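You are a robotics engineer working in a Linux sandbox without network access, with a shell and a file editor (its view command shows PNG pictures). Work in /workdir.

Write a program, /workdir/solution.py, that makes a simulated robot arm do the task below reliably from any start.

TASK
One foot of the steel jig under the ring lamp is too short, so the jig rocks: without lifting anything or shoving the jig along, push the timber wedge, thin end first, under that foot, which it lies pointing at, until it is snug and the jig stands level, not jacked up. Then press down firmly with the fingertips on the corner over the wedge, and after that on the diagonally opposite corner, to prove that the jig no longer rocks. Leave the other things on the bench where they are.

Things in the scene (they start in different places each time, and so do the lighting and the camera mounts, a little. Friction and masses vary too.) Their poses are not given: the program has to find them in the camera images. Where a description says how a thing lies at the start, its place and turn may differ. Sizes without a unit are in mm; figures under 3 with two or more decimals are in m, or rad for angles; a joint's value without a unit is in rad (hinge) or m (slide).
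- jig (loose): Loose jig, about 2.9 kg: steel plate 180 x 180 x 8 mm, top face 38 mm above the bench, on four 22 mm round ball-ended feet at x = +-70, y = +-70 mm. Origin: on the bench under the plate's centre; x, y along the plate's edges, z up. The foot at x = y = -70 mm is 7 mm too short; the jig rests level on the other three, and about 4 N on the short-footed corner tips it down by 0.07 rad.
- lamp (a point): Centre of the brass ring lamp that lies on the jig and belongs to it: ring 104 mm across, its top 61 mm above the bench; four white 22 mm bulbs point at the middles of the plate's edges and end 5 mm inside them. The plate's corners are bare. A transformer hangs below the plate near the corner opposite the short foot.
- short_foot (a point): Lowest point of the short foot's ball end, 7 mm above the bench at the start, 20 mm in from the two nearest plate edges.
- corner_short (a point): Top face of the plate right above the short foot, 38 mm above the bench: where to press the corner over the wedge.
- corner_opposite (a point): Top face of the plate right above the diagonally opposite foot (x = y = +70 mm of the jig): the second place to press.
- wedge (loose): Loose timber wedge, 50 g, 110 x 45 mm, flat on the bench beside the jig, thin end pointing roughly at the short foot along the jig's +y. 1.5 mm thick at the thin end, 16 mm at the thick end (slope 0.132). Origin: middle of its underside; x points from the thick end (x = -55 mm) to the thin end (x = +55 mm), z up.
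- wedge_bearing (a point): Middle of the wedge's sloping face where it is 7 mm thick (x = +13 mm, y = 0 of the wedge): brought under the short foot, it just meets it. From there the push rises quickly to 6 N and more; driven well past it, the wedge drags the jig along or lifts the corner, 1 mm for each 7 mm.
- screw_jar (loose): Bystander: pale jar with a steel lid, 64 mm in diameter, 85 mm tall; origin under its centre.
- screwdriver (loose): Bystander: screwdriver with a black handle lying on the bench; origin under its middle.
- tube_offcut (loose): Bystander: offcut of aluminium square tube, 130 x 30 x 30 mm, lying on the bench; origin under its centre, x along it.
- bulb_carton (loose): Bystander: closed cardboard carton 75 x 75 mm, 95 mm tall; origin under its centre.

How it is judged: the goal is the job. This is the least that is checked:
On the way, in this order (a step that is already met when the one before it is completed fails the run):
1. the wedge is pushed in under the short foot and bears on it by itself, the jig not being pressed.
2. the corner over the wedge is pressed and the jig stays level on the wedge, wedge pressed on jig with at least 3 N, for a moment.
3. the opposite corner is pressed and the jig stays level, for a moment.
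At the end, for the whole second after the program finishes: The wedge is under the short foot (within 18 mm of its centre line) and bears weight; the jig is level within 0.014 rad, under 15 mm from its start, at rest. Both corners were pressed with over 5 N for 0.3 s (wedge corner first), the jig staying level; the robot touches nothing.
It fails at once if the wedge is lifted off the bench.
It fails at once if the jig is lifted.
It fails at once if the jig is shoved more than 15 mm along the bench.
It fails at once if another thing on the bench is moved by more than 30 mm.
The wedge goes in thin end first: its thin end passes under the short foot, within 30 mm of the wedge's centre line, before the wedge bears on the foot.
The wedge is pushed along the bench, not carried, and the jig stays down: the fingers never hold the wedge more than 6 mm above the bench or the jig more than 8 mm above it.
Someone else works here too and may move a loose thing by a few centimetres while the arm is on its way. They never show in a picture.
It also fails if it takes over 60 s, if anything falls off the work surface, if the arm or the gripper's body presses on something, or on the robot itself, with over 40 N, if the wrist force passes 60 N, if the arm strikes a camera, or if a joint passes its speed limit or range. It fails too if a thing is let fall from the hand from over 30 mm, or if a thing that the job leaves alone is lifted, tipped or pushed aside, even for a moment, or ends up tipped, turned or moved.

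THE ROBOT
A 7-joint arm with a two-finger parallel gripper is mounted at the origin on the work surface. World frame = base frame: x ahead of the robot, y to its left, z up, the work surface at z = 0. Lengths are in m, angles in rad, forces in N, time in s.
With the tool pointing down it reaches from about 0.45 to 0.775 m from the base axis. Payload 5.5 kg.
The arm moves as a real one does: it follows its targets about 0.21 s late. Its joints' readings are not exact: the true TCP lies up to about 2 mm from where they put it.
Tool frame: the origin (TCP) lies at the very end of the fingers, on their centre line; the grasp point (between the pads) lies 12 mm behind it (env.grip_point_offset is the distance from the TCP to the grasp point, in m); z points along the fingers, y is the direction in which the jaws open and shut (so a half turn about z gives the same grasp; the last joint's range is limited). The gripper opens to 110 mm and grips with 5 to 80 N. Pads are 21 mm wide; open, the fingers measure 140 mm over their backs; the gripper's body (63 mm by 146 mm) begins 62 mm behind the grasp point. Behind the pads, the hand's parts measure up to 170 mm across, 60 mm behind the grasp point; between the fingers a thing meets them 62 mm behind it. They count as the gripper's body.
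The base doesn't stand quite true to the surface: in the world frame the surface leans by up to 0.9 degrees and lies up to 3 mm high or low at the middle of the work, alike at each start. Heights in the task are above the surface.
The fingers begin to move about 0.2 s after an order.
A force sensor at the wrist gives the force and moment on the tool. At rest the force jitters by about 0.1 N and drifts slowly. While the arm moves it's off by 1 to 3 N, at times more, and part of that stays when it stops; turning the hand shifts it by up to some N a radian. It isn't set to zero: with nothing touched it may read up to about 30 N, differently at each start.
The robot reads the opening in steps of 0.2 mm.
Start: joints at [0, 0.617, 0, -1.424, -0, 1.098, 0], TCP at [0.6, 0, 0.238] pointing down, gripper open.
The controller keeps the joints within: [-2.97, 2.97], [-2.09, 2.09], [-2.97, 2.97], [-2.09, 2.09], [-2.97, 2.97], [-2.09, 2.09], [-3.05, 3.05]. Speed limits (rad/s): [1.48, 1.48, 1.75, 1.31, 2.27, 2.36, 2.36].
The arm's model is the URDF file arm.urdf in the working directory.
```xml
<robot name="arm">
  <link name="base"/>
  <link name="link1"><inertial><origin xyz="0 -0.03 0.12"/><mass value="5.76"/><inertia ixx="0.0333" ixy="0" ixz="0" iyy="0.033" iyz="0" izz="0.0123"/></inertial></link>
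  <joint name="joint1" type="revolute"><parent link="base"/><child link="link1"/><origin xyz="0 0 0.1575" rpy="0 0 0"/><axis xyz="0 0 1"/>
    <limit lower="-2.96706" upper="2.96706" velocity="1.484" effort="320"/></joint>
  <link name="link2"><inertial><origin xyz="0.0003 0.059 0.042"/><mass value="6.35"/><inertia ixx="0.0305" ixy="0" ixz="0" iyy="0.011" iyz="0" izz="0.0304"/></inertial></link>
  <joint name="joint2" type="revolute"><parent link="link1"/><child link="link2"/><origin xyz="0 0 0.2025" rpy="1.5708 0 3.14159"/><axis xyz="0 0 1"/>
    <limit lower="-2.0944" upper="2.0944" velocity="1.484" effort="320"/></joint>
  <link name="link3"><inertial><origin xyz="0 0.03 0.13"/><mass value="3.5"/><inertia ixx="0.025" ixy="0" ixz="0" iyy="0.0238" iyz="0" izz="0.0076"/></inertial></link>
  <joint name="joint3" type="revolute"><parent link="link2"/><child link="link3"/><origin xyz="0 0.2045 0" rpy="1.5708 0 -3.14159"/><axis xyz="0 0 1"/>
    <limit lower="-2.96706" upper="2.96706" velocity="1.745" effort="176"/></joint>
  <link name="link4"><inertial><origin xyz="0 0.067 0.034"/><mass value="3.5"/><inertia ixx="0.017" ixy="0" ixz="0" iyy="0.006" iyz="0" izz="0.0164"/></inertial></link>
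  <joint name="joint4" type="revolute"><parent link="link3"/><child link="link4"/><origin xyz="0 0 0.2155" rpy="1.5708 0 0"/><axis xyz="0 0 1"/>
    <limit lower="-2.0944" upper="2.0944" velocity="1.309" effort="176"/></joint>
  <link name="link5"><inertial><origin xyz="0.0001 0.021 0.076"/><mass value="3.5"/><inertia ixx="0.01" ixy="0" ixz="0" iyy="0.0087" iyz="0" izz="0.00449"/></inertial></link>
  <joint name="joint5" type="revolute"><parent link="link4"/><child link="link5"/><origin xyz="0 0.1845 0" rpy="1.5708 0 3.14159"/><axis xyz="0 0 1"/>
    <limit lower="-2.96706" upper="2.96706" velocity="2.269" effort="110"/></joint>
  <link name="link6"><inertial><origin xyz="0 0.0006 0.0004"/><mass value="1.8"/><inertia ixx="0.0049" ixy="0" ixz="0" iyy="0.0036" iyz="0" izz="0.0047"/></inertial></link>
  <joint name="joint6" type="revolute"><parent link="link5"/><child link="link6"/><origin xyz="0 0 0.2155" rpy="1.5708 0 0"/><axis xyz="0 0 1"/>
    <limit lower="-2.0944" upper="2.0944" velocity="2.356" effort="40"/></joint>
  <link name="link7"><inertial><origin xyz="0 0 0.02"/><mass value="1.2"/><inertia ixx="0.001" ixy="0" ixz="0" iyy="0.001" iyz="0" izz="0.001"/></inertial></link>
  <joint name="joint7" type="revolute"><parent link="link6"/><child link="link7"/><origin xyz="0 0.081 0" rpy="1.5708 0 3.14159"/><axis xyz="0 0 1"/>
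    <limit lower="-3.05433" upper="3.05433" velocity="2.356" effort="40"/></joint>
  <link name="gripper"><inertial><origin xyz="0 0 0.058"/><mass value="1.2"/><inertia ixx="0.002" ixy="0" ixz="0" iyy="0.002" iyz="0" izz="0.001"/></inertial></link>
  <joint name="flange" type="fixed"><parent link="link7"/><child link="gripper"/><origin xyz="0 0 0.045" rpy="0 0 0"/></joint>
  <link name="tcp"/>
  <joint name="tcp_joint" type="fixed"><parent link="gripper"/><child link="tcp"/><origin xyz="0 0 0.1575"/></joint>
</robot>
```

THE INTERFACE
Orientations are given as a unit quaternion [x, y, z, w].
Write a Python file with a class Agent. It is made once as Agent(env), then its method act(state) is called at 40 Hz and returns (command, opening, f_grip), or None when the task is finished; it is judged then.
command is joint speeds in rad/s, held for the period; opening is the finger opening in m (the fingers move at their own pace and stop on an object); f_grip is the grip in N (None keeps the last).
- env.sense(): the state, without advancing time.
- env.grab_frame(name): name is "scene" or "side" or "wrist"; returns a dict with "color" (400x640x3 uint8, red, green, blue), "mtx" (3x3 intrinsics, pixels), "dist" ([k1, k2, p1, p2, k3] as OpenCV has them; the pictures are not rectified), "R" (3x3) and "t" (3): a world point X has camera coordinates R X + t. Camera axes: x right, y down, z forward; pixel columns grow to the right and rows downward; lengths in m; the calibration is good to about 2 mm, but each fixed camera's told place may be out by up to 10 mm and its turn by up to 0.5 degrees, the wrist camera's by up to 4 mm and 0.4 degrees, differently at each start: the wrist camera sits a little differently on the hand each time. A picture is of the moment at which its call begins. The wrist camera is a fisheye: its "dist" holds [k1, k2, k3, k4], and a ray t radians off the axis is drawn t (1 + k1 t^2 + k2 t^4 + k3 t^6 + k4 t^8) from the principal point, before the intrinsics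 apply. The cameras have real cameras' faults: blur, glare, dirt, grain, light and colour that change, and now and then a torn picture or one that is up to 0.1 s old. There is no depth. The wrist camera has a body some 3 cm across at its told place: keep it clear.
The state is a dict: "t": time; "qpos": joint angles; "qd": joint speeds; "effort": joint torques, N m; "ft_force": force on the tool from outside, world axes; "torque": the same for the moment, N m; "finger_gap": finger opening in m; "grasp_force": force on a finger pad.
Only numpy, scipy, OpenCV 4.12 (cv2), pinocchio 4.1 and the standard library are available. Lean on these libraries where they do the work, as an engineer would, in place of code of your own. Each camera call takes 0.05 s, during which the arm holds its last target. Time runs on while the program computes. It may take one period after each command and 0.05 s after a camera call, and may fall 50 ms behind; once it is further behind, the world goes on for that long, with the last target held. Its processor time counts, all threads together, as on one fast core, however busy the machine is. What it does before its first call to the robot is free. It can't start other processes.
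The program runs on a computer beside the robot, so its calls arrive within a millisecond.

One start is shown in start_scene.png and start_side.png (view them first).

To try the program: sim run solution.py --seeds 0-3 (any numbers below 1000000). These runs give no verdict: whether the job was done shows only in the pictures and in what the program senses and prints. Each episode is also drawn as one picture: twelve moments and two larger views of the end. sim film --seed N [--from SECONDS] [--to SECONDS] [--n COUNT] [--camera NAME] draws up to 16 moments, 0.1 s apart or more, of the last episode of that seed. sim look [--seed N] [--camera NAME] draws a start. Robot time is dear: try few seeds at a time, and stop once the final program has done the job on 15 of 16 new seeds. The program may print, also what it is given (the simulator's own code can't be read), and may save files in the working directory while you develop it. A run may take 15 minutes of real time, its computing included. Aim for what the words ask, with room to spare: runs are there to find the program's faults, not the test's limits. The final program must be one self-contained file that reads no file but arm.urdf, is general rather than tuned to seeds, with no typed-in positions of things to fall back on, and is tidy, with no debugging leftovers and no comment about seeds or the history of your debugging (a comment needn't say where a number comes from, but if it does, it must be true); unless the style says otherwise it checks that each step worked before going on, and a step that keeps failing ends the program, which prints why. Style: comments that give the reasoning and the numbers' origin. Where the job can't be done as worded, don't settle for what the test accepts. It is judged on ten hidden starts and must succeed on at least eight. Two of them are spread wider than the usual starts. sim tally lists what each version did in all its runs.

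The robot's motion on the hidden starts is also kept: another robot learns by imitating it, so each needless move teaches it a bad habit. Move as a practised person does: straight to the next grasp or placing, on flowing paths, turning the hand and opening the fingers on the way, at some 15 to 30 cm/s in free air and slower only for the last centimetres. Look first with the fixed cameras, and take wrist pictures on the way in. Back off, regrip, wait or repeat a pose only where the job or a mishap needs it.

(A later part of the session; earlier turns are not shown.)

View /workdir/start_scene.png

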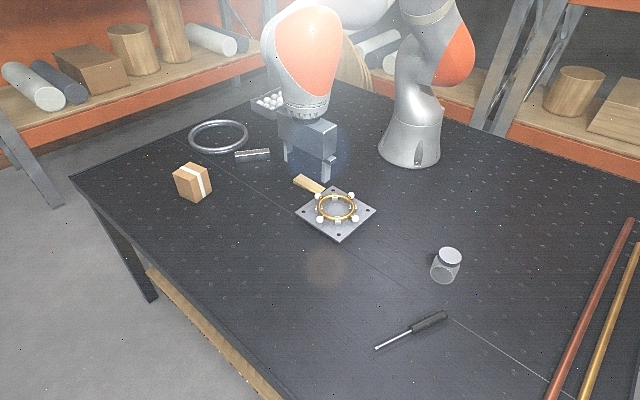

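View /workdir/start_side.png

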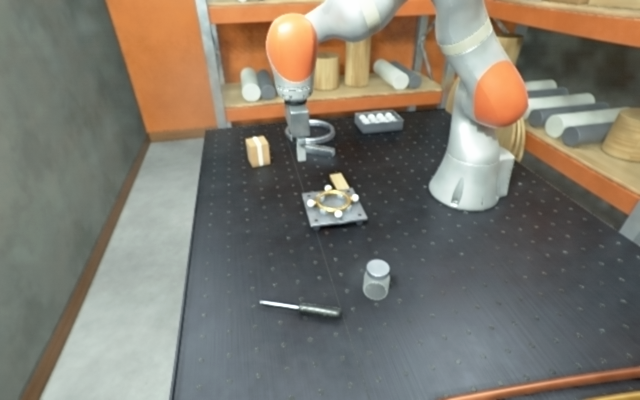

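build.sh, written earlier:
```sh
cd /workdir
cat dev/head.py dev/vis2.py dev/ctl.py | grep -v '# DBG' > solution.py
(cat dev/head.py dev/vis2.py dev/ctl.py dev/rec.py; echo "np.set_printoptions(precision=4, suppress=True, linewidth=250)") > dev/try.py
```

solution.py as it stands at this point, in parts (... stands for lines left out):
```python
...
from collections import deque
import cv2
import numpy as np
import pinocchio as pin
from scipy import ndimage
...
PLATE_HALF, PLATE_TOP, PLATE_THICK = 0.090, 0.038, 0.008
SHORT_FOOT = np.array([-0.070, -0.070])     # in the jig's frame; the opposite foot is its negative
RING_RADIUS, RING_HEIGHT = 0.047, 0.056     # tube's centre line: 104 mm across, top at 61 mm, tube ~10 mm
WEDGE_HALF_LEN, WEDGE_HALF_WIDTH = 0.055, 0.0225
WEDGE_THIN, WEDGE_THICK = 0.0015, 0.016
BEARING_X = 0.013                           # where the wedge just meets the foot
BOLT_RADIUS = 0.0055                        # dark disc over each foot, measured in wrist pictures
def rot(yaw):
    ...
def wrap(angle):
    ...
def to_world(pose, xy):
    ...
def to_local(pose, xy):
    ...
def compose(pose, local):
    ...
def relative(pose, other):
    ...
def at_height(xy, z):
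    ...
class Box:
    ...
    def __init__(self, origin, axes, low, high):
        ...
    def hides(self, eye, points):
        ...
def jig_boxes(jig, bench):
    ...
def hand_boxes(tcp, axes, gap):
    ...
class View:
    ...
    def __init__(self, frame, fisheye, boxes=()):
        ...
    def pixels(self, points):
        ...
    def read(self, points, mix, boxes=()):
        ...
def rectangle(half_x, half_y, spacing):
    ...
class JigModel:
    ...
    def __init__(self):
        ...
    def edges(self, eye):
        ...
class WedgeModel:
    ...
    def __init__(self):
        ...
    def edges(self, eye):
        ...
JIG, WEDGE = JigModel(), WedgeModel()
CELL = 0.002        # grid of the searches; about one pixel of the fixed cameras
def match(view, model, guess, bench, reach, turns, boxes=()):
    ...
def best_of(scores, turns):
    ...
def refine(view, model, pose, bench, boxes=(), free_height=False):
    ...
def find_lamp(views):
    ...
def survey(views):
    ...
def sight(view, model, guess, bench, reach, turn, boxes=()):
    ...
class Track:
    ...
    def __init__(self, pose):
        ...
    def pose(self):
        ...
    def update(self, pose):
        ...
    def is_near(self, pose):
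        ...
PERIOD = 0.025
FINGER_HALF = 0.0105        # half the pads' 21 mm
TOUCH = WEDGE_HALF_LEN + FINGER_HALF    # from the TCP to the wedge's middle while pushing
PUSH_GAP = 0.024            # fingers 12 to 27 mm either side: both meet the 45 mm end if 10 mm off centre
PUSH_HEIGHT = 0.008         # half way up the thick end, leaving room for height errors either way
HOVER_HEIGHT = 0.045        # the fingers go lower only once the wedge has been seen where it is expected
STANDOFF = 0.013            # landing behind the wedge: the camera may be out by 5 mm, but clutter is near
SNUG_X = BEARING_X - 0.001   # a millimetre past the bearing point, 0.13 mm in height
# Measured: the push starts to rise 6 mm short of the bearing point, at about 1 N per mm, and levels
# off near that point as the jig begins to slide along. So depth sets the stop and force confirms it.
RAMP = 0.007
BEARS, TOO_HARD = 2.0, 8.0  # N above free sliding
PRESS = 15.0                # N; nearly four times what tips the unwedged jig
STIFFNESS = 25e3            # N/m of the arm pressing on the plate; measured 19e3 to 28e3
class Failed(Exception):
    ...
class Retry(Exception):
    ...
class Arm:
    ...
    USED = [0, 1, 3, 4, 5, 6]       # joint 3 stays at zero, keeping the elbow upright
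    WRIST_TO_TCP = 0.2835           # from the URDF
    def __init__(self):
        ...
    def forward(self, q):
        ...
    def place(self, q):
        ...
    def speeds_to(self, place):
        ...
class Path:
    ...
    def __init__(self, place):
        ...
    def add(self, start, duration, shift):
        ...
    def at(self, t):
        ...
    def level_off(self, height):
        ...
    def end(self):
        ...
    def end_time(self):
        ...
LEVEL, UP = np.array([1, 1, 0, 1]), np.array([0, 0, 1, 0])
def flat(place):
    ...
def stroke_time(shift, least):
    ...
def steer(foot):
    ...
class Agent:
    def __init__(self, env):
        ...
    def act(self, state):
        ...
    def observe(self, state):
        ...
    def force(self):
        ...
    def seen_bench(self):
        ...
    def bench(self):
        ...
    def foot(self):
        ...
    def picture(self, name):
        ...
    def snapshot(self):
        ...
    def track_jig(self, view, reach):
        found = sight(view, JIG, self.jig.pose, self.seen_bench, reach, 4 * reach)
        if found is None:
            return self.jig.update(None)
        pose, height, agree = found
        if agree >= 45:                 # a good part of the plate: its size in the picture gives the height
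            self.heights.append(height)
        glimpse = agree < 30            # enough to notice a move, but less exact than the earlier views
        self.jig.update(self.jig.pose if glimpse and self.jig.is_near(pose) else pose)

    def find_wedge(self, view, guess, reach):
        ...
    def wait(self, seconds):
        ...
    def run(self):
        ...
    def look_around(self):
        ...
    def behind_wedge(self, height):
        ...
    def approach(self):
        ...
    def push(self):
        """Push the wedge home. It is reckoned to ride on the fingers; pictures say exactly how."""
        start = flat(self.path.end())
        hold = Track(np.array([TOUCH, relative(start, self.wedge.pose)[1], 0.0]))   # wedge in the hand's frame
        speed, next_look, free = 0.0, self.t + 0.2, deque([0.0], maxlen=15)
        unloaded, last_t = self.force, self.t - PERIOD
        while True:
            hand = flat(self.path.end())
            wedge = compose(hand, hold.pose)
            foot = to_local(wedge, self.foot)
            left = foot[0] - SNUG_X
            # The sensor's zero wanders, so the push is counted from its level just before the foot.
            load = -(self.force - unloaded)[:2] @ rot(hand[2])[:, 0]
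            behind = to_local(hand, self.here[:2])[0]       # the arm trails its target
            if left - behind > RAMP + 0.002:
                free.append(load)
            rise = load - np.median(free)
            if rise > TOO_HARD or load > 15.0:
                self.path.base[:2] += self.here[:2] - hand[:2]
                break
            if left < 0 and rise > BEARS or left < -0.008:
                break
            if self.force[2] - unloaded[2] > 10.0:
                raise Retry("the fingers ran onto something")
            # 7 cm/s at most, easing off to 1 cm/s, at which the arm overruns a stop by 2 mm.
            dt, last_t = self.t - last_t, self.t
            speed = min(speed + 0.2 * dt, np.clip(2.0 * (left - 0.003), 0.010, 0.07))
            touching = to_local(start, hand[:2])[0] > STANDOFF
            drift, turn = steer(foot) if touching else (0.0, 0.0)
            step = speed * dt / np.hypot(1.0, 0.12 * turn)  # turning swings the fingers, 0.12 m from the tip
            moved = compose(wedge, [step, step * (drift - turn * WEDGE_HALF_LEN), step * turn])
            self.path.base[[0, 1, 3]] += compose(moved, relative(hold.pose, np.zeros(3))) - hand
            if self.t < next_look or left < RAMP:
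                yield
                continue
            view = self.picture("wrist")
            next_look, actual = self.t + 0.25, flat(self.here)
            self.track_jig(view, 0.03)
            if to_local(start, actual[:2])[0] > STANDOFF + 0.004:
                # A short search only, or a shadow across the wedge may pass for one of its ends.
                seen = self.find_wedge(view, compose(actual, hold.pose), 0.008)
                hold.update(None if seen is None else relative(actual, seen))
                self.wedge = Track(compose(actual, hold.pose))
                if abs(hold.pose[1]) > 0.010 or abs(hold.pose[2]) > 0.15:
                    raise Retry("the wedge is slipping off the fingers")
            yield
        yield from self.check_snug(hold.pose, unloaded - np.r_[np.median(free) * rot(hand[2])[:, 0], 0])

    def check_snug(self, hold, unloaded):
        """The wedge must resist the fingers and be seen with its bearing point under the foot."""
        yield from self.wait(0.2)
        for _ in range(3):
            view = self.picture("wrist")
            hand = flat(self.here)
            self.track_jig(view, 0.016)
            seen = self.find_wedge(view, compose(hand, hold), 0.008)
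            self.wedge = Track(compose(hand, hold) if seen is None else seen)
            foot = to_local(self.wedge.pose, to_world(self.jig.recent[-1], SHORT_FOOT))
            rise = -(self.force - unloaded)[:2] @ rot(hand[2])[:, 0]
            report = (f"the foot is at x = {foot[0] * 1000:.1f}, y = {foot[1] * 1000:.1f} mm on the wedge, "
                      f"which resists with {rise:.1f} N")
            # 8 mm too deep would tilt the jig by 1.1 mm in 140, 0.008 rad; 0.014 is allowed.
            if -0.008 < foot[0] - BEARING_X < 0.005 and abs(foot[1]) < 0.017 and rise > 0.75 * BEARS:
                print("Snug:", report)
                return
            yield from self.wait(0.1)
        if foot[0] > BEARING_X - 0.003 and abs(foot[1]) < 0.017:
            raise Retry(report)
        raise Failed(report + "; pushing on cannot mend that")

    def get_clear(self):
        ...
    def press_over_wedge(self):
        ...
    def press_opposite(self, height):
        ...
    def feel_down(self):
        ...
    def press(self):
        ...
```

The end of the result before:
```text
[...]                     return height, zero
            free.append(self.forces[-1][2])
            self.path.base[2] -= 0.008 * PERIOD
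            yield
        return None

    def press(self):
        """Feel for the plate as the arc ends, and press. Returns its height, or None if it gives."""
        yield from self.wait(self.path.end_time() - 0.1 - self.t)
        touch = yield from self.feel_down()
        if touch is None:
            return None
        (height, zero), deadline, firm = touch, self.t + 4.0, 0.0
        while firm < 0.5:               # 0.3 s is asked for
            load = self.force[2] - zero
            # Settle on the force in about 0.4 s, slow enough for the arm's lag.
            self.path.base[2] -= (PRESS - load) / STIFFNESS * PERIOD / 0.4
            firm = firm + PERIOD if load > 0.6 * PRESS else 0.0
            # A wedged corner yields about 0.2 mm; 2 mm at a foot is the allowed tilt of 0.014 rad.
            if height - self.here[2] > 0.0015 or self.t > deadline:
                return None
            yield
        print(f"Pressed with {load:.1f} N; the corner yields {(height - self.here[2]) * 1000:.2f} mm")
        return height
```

```bash
cd /workdir; python - <<'E'
s=open('dev/ctl.py').read()
s=s.replace('''"""The wedge must resist the fingers and be seen with its bearing point under the foot."""''','''"""The wedge must resist the fingers and have its bearing point under the foot. If a picture
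        does not show it, its place is reckoned from how it rode on the fingers."""''')
s=s.replace('''f"which resists with {rise:.1f} N")''','''f"which is {'unseen' if seen is None else 'seen'} and resists with {rise:.1f} N")''')
s=s.replace("SNUG_X = BEARING_X - 0.001   #","SNUG_X = BEARING_X - 0.001  #")
s=s.replace("if left < 0 and rise > BEARS or left < -0.008:","if (left < 0 and rise > BEARS) or left < -0.008:")
s=s.replace('''        if found is None:
            return self.jig.update(None)
''','''        if found is None:
            return
''')
open('dev/ctl.py','w').write(s)
E
sh dev/build.sh; python - <<'E'
import os; os.chdir('/workdir')
from solution import *
for p in ([.38,-.05,.008,1.5],[.36,.1,.04,1.3],[.80,.1,.09,1.5],[.64,-.31,.008,2.5]):
    a=Arm(); a.target=np.array([0,.617,0,-1.424,0,1.098,0]); s=a.place(a.target)
    for k in range(260): a.speeds_to(s+(np.array(p)-s)*min(k/200,1))
    print(a.place(a.target).round(4),a.target.round(2))
E
sim run solution.py --seeds 2000-2007
```

```text
[ 0.38   -0.05    0.008   1.4993] [-0.13  0.76  0.   -2.04 -0.    0.49 -1.63]
[0.36   0.1    0.04   1.3073] [ 0.27  0.68  0.   -2.05 -0.    0.59 -1.03]
[0.8    0.1    0.09   1.5005] [ 0.12  1.27  0.   -0.59  0.    1.21 -1.38]
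[ 0.64  -0.31   0.008  2.5  ] [-0.45  1.17  0.   -1.03  0.    0.95 -2.95]
seed 2000: ran (13.89 s, 0.09 s of it while the program computed)
  peaks (forces smoothed over 0.04 s; joint_speed as a share of its limit): {'wrist_N': 22.11, 'joint_speed': 0.81}
  printed:
    Snug: the foot is at x = 12.1, y = 0.7 mm on the wedge, which is seen and resists with 4.8 N
    Pressed with 14.6 N; the corner yields 0.15 mm
    Pressed with 12.4 N; the corner yields 0.16 mm
    Done: the wedge is snug and neither corner gives.
seed 2001: ran (14.76 s, 0.08 s of it while the program computed)
  peaks (forces smoothed over 0.04 s; joint_speed as a share of its limit): {'wrist_N': 22.53, 'joint_speed': 0.77}
  printed:
    Snug: the foot is at x = 13.4, y = -0.1 mm on the wedge, which is seen and resists with 4.9 N
    Pressed with 14.1 N; the corner yields 0.17 mm
    Pressed with 14.7 N; the corner yields 0.07 mm
    Done: the wedge is snug and neither corner gives.
seed 2002: ran (13.62 s, 0.09 s of it while the program computed)
  peaks (forces smoothed over 0.04 s; joint_speed as a share of its limit): {'wrist_N': 24.8, 'joint_speed': 0.79}
  printed:
    Snug: the foot is at x = 13.1, y = 0.3 mm on the wedge, which is seen and resists with 5.2 N
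    Pressed with 15.0 N; the corner yields 0.08 mm
    Pressed with 12.9 N; the corner yields 0.10 mm
    Done: the wedge is snug and neither corner gives.
seed 2003: ran (13.97 s, 0.09 s of it while the program computed)
  peaks (forces smoothed over 0.04 s; joint_speed as a share of its limit): {'wrist_N': 28.4, 'joint_speed': 0.69}
  printed:
    Snug: the foot is at x = 12.7, y = 0.4 mm on the wedge, which is seen and resists with 4.4 N
    Pressed with 14.9 N; the corner yields 0.08 mm
    Pressed with 14.2 N; the corner yields 0.09 mm
    Done: the wedge is snug and neither corner gives.
seed 2004: ran (14.41 s, 0.08 s of it while the program computed)
  peaks (forces smoothed over 0.04 s; joint_speed as a share of its limit): {'wrist_N': 17.65, 'joint_speed': 0.81}
  printed:
    Snug: the foot is at x = 13.0, y = 0.3 mm on the wedge, which is seen and resists with 3.9 N
    Pressed with 13.6 N; the corner yields 0.16 mm
    Pressed with 12.9 N; the corner yields 0.17 mm
    Done: the wedge is snug and neither corner gives.
seed 2005: ran (14.32 s, 0.1 s of it while the program computed)
  peaks (forces smoothed over 0.04 s; joint_speed as a share of its limit): {'wrist_N': 18.26, 'joint_speed': 0.77}
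  printed:
    Snug: the foot is at x = 12.5, y = -0.4 mm on the wedge, which is seen and resists with 4.5 N
    Pressed with 13.8 N; the corner yields 0.17 mm
    Pressed with 12.7 N; the corner yields 0.17 mm
    Done: the wedge is snug and neither corner gives.
seed 2006: ran (13.85 s, 0.07 s of it while the program computed)
  peaks (forces smoothed over 0.04 s; joint_speed as a share of its limit): {'wrist_N': 21.82, 'joint_speed': 0.83}
  printed:
    Snug: the foot is at x = 13.1, y = 0.4 mm on the wedge, which is seen and resists with 5.0 N
    Pressed with 14.6 N; the corner yields 0.11 mm
    Pressed with 13.2 N; the corner yields 0.12 mm
    Done: the wedge is snug and neither corner gives.
seed 2007: ran (13.82 s, 0.07 s of it while the program computed)
  peaks (forces smoothed over 0.04 s; joint_speed as a share of its limit): {'wrist_N': 22.83, 'joint_speed': 0.8}
  printed:
    Snug: the foot is at x = 12.2, y = 1.6 mm on the wedge, which is seen and resists with 4.4 N
    Pressed with 14.7 N; the corner yields 0.15 mm
    Pressed with 13.7 N; the corner yields 0.14 mm
    Done: the wedge is snug and neither corner gives.
seed 2000 drawn, picture: /workdir/pics/film_65_2000.png
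seed 2001 drawn, picture: /workdir/pics/film_65_2001.png
seed 2002 drawn, picture: /workdir/pics/film_65_2002.png
seed 2003 drawn, picture: /workdir/pics/film_65_2003.png
seed 2004 drawn, picture: /workdir/pics/film_65_2004.png
seed 2005 drawn, picture: /workdir/pics/film_65_2005.png
seed 2006 drawn, picture: /workdir/pics/film_65_2006.png
seed 2007 drawn, picture: /workdir/pics/film_65_2007.png
8 run
```

```bash
cd /workdir; sim run solution.py --seeds 2008-2015 | grep -v drawn; sim film --seed 2003 --from 2.5 --to 13 --n 16 --camera side; python - <<'E'
import cv2,glob,numpy as np
ims=[cv2.imread(sorted(glob.glob(f'/workdir/pics/film_*_{s}.png'))[-1]) for s in range(2000,2016)]
t=[np.hstack([im[:225,:300],im[450:675,900:1200],cv2.resize(im[675:,600:],(300,225))]) for im in ims]
cv2.imwrite('/workdir/pics/a.png',np.vstack([np.hstack(t[2*r:2*r+2]) for r in range(8)]))
E
sim tally | tail -20
```

View /workdir/pics/a.png

```text
seed 2008: ran (13.97 s, 0.1 s of it while the program computed)
  peaks (forces smoothed over 0.04 s; joint_speed as a share of its limit): {'wrist_N': 21.75, 'joint_speed': 0.77}
  printed:
    Snug: the foot is at x = 12.6, y = -0.5 mm on the wedge, which is seen and resists with 4.5 N
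    Pressed with 14.6 N; the corner yields 0.18 mm
    Pressed with 13.2 N; the corner yields 0.12 mm
    Done: the wedge is snug and neither corner gives.
seed 2009: ran (13.96 s, 0.08 s of it while the program computed)
  peaks (forces smoothed over 0.04 s; joint_speed as a share of its limit): {'wrist_N': 25.56, 'joint_speed': 0.77}
  printed:
    Snug: the foot is at x = 12.4, y = 0.2 mm on the wedge, which is seen and resists with 5.9 N
    Pressed with 14.6 N; the corner yields 0.14 mm
    Pressed with 13.5 N; the corner yields 0.15 mm
    Done: the wedge is snug and neither corner gives.
seed 2010: ran (13.64 s, 0.12 s of it while the program computed)
  peaks (forces smoothed over 0.04 s; joint_speed as a share of its limit): {'wrist_N': 23.73, 'joint_speed': 0.81}
  printed:
    Snug: the foot is at x = 12.9, y = -0.5 mm on the wedge, which is seen and resists with 4.3 N
    Pressed with 14.9 N; the corner yields 0.10 mm
    Pressed with 12.4 N; the corner yields 0.13 mm
    Done: the wedge is snug and neither corner gives.
seed 2011: ran (13.75 s, 0.07 s of it while the program computed)
  peaks (forces smoothed over 0.04 s; joint_speed as a share of its limit): {'wrist_N': 26.17, 'joint_speed': 0.76}
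  printed:
    Snug: the foot is at x = 13.0, y = -0.2 mm on the wedge, which is seen and resists with 3.6 N
    Pressed with 14.2 N; the corner yields 0.17 mm
    Pressed with 14.1 N; the corner yields 0.14 mm
    Done: the wedge is snug and neither corner gives.
seed 2012: ran (13.79 s, 0.09 s of it while the program computed)
  peaks (forces smoothed over 0.04 s; joint_speed as a share of its limit): {'wrist_N': 23.66, 'joint_speed': 0.83}
  printed:
    Snug: the foot is at x = 12.7, y = 1.2 mm on the wedge, which is seen and resists with 4.7 N
    Pressed with 15.0 N; the corner yields 0.10 mm
    Pressed with 12.6 N; the corner yields 0.18 mm
    Done: the wedge is snug and neither corner gives.
seed 2013: ran (13.92 s, 0.09 s of it while the program computed)
  peaks (forces smoothed over 0.04 s; joint_speed as a share of its limit): {'wrist_N': 25.43, 'joint_speed': 0.81}
  printed:
    Snug: the foot is at x = 12.8, y = -0.2 mm on the wedge, which is seen and resists with 3.7 N
    Pressed with 15.0 N; the corner yields 0.10 mm
    Pressed with 13.9 N; the corner yields 0.11 mm
    Done: the wedge is snug and neither corner gives.
seed 2014: ran (13.77 s, 0.09 s of it while the program computed)
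  peaks (forces smoothed over 0.04 s; joint_speed as a share of its limit): {'wrist_N': 25.14, 'joint_speed': 0.79}
  printed:
    Snug: the foot is at x = 12.9, y = -0.4 mm on the wedge, which is seen and resists with 4.7 N
    Pressed with 14.9 N; the corner yields 0.10 mm
    Pressed with 14.0 N; the corner yields 0.09 mm
    Done: the wedge is snug and neither corner gives.
seed 2015: ran (15.09 s, 0.12 s of it while the program computed)
  peaks (forces smoothed over 0.04 s; joint_speed as a share of its limit): {'wrist_N': 19.77, 'joint_speed': 0.78}
  printed:
    Snug: the foot is at x = 13.3, y = -0.6 mm on the wedge, which is seen and resists with 4.1 N
    Pressed with 14.0 N; the corner yields 0.13 mm
    Pressed with 13.9 N; the corner yields 0.16 mm
    Done: the wedge is snug and neither corner gives.
8 run
picture: /workdir/pics/part_0_2003.png
version 1, dev/grab.py: 12 runs, on seeds 0-11; peak wrist force 0 N, highest fall 0 mm, largest shift of a thing to be left alone 0 mm
version 2, dev/try.py: 1 runs, on seeds 0; peak wrist force 32 N, highest fall 0 mm, largest shift of a thing to be left alone 7 mm
version 3, dev/try.py: 3 runs, on seeds 1-3; peak wrist force 26 N, highest fall 0 mm, largest shift of a thing to be left alone 1 mm
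version 4, dev/try.py: 7 runs, on seeds 4-10; peak wrist force 27 N, highest fall 0 mm, largest shift of a thing to be left alone 1 mm
version 5, dev/try_n.py: 4 runs, on seeds 0,2-3,7; peak wrist force 63 N, highest fall 0 mm, largest shift of a thing to be left alone 4 mm
version 6, dev/grab.py: 24 runs, on seeds 100-123; peak wrist force 0 N, highest fall 0 mm, largest shift of a thing to be left alone 0 mm
version 7, dev/try.py: 3 runs, on seeds 114,120-121; peak wrist force 28 N, highest fall 0 mm, largest shift of a thing to be left alone 0 mm
version 8, dev/try_n.py: 2 runs, on seeds 0,3; peak wrist force 63 N, highest fall 0 mm, largest shift of a thing to be left alone 1 mm
version 9, dev/try_f.py: 1 runs, on seeds 5; peak wrist force 25 N, highest fall 0 mm, largest shift of a thing to be left alone 2 mm
version 10, solution.py as it stands: 16 runs, on seeds 2000-2015; peak wrist force 28 N, highest fall 0 mm, largest shift of a thing to be left alone 1 mm
```

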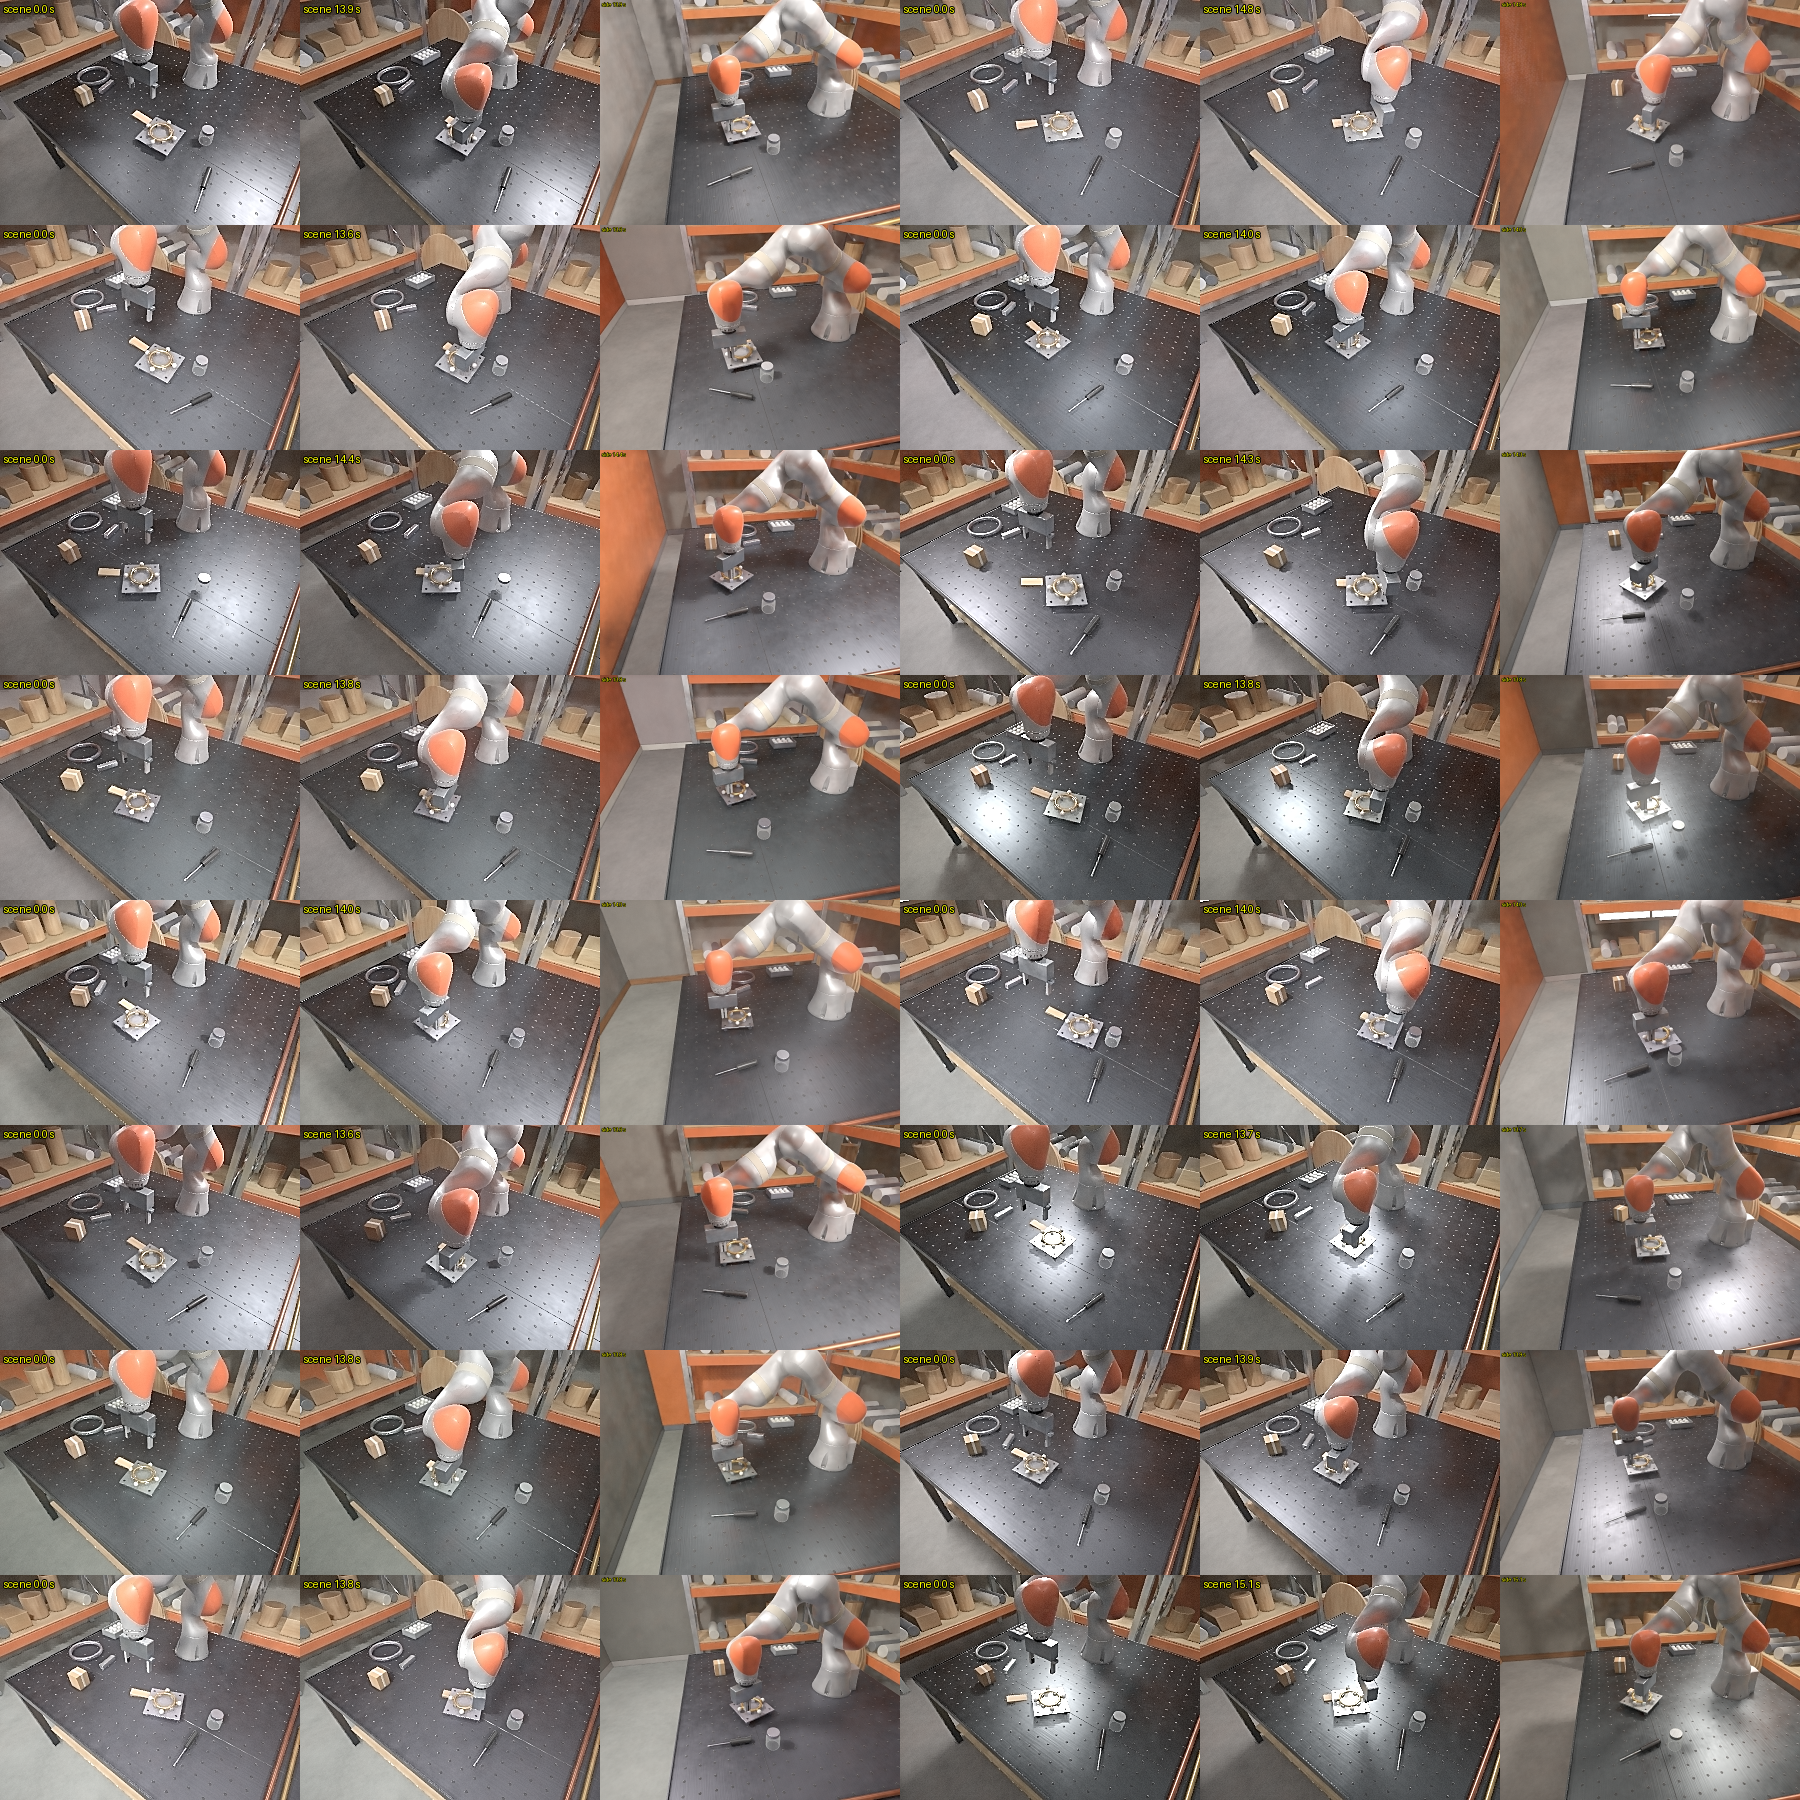

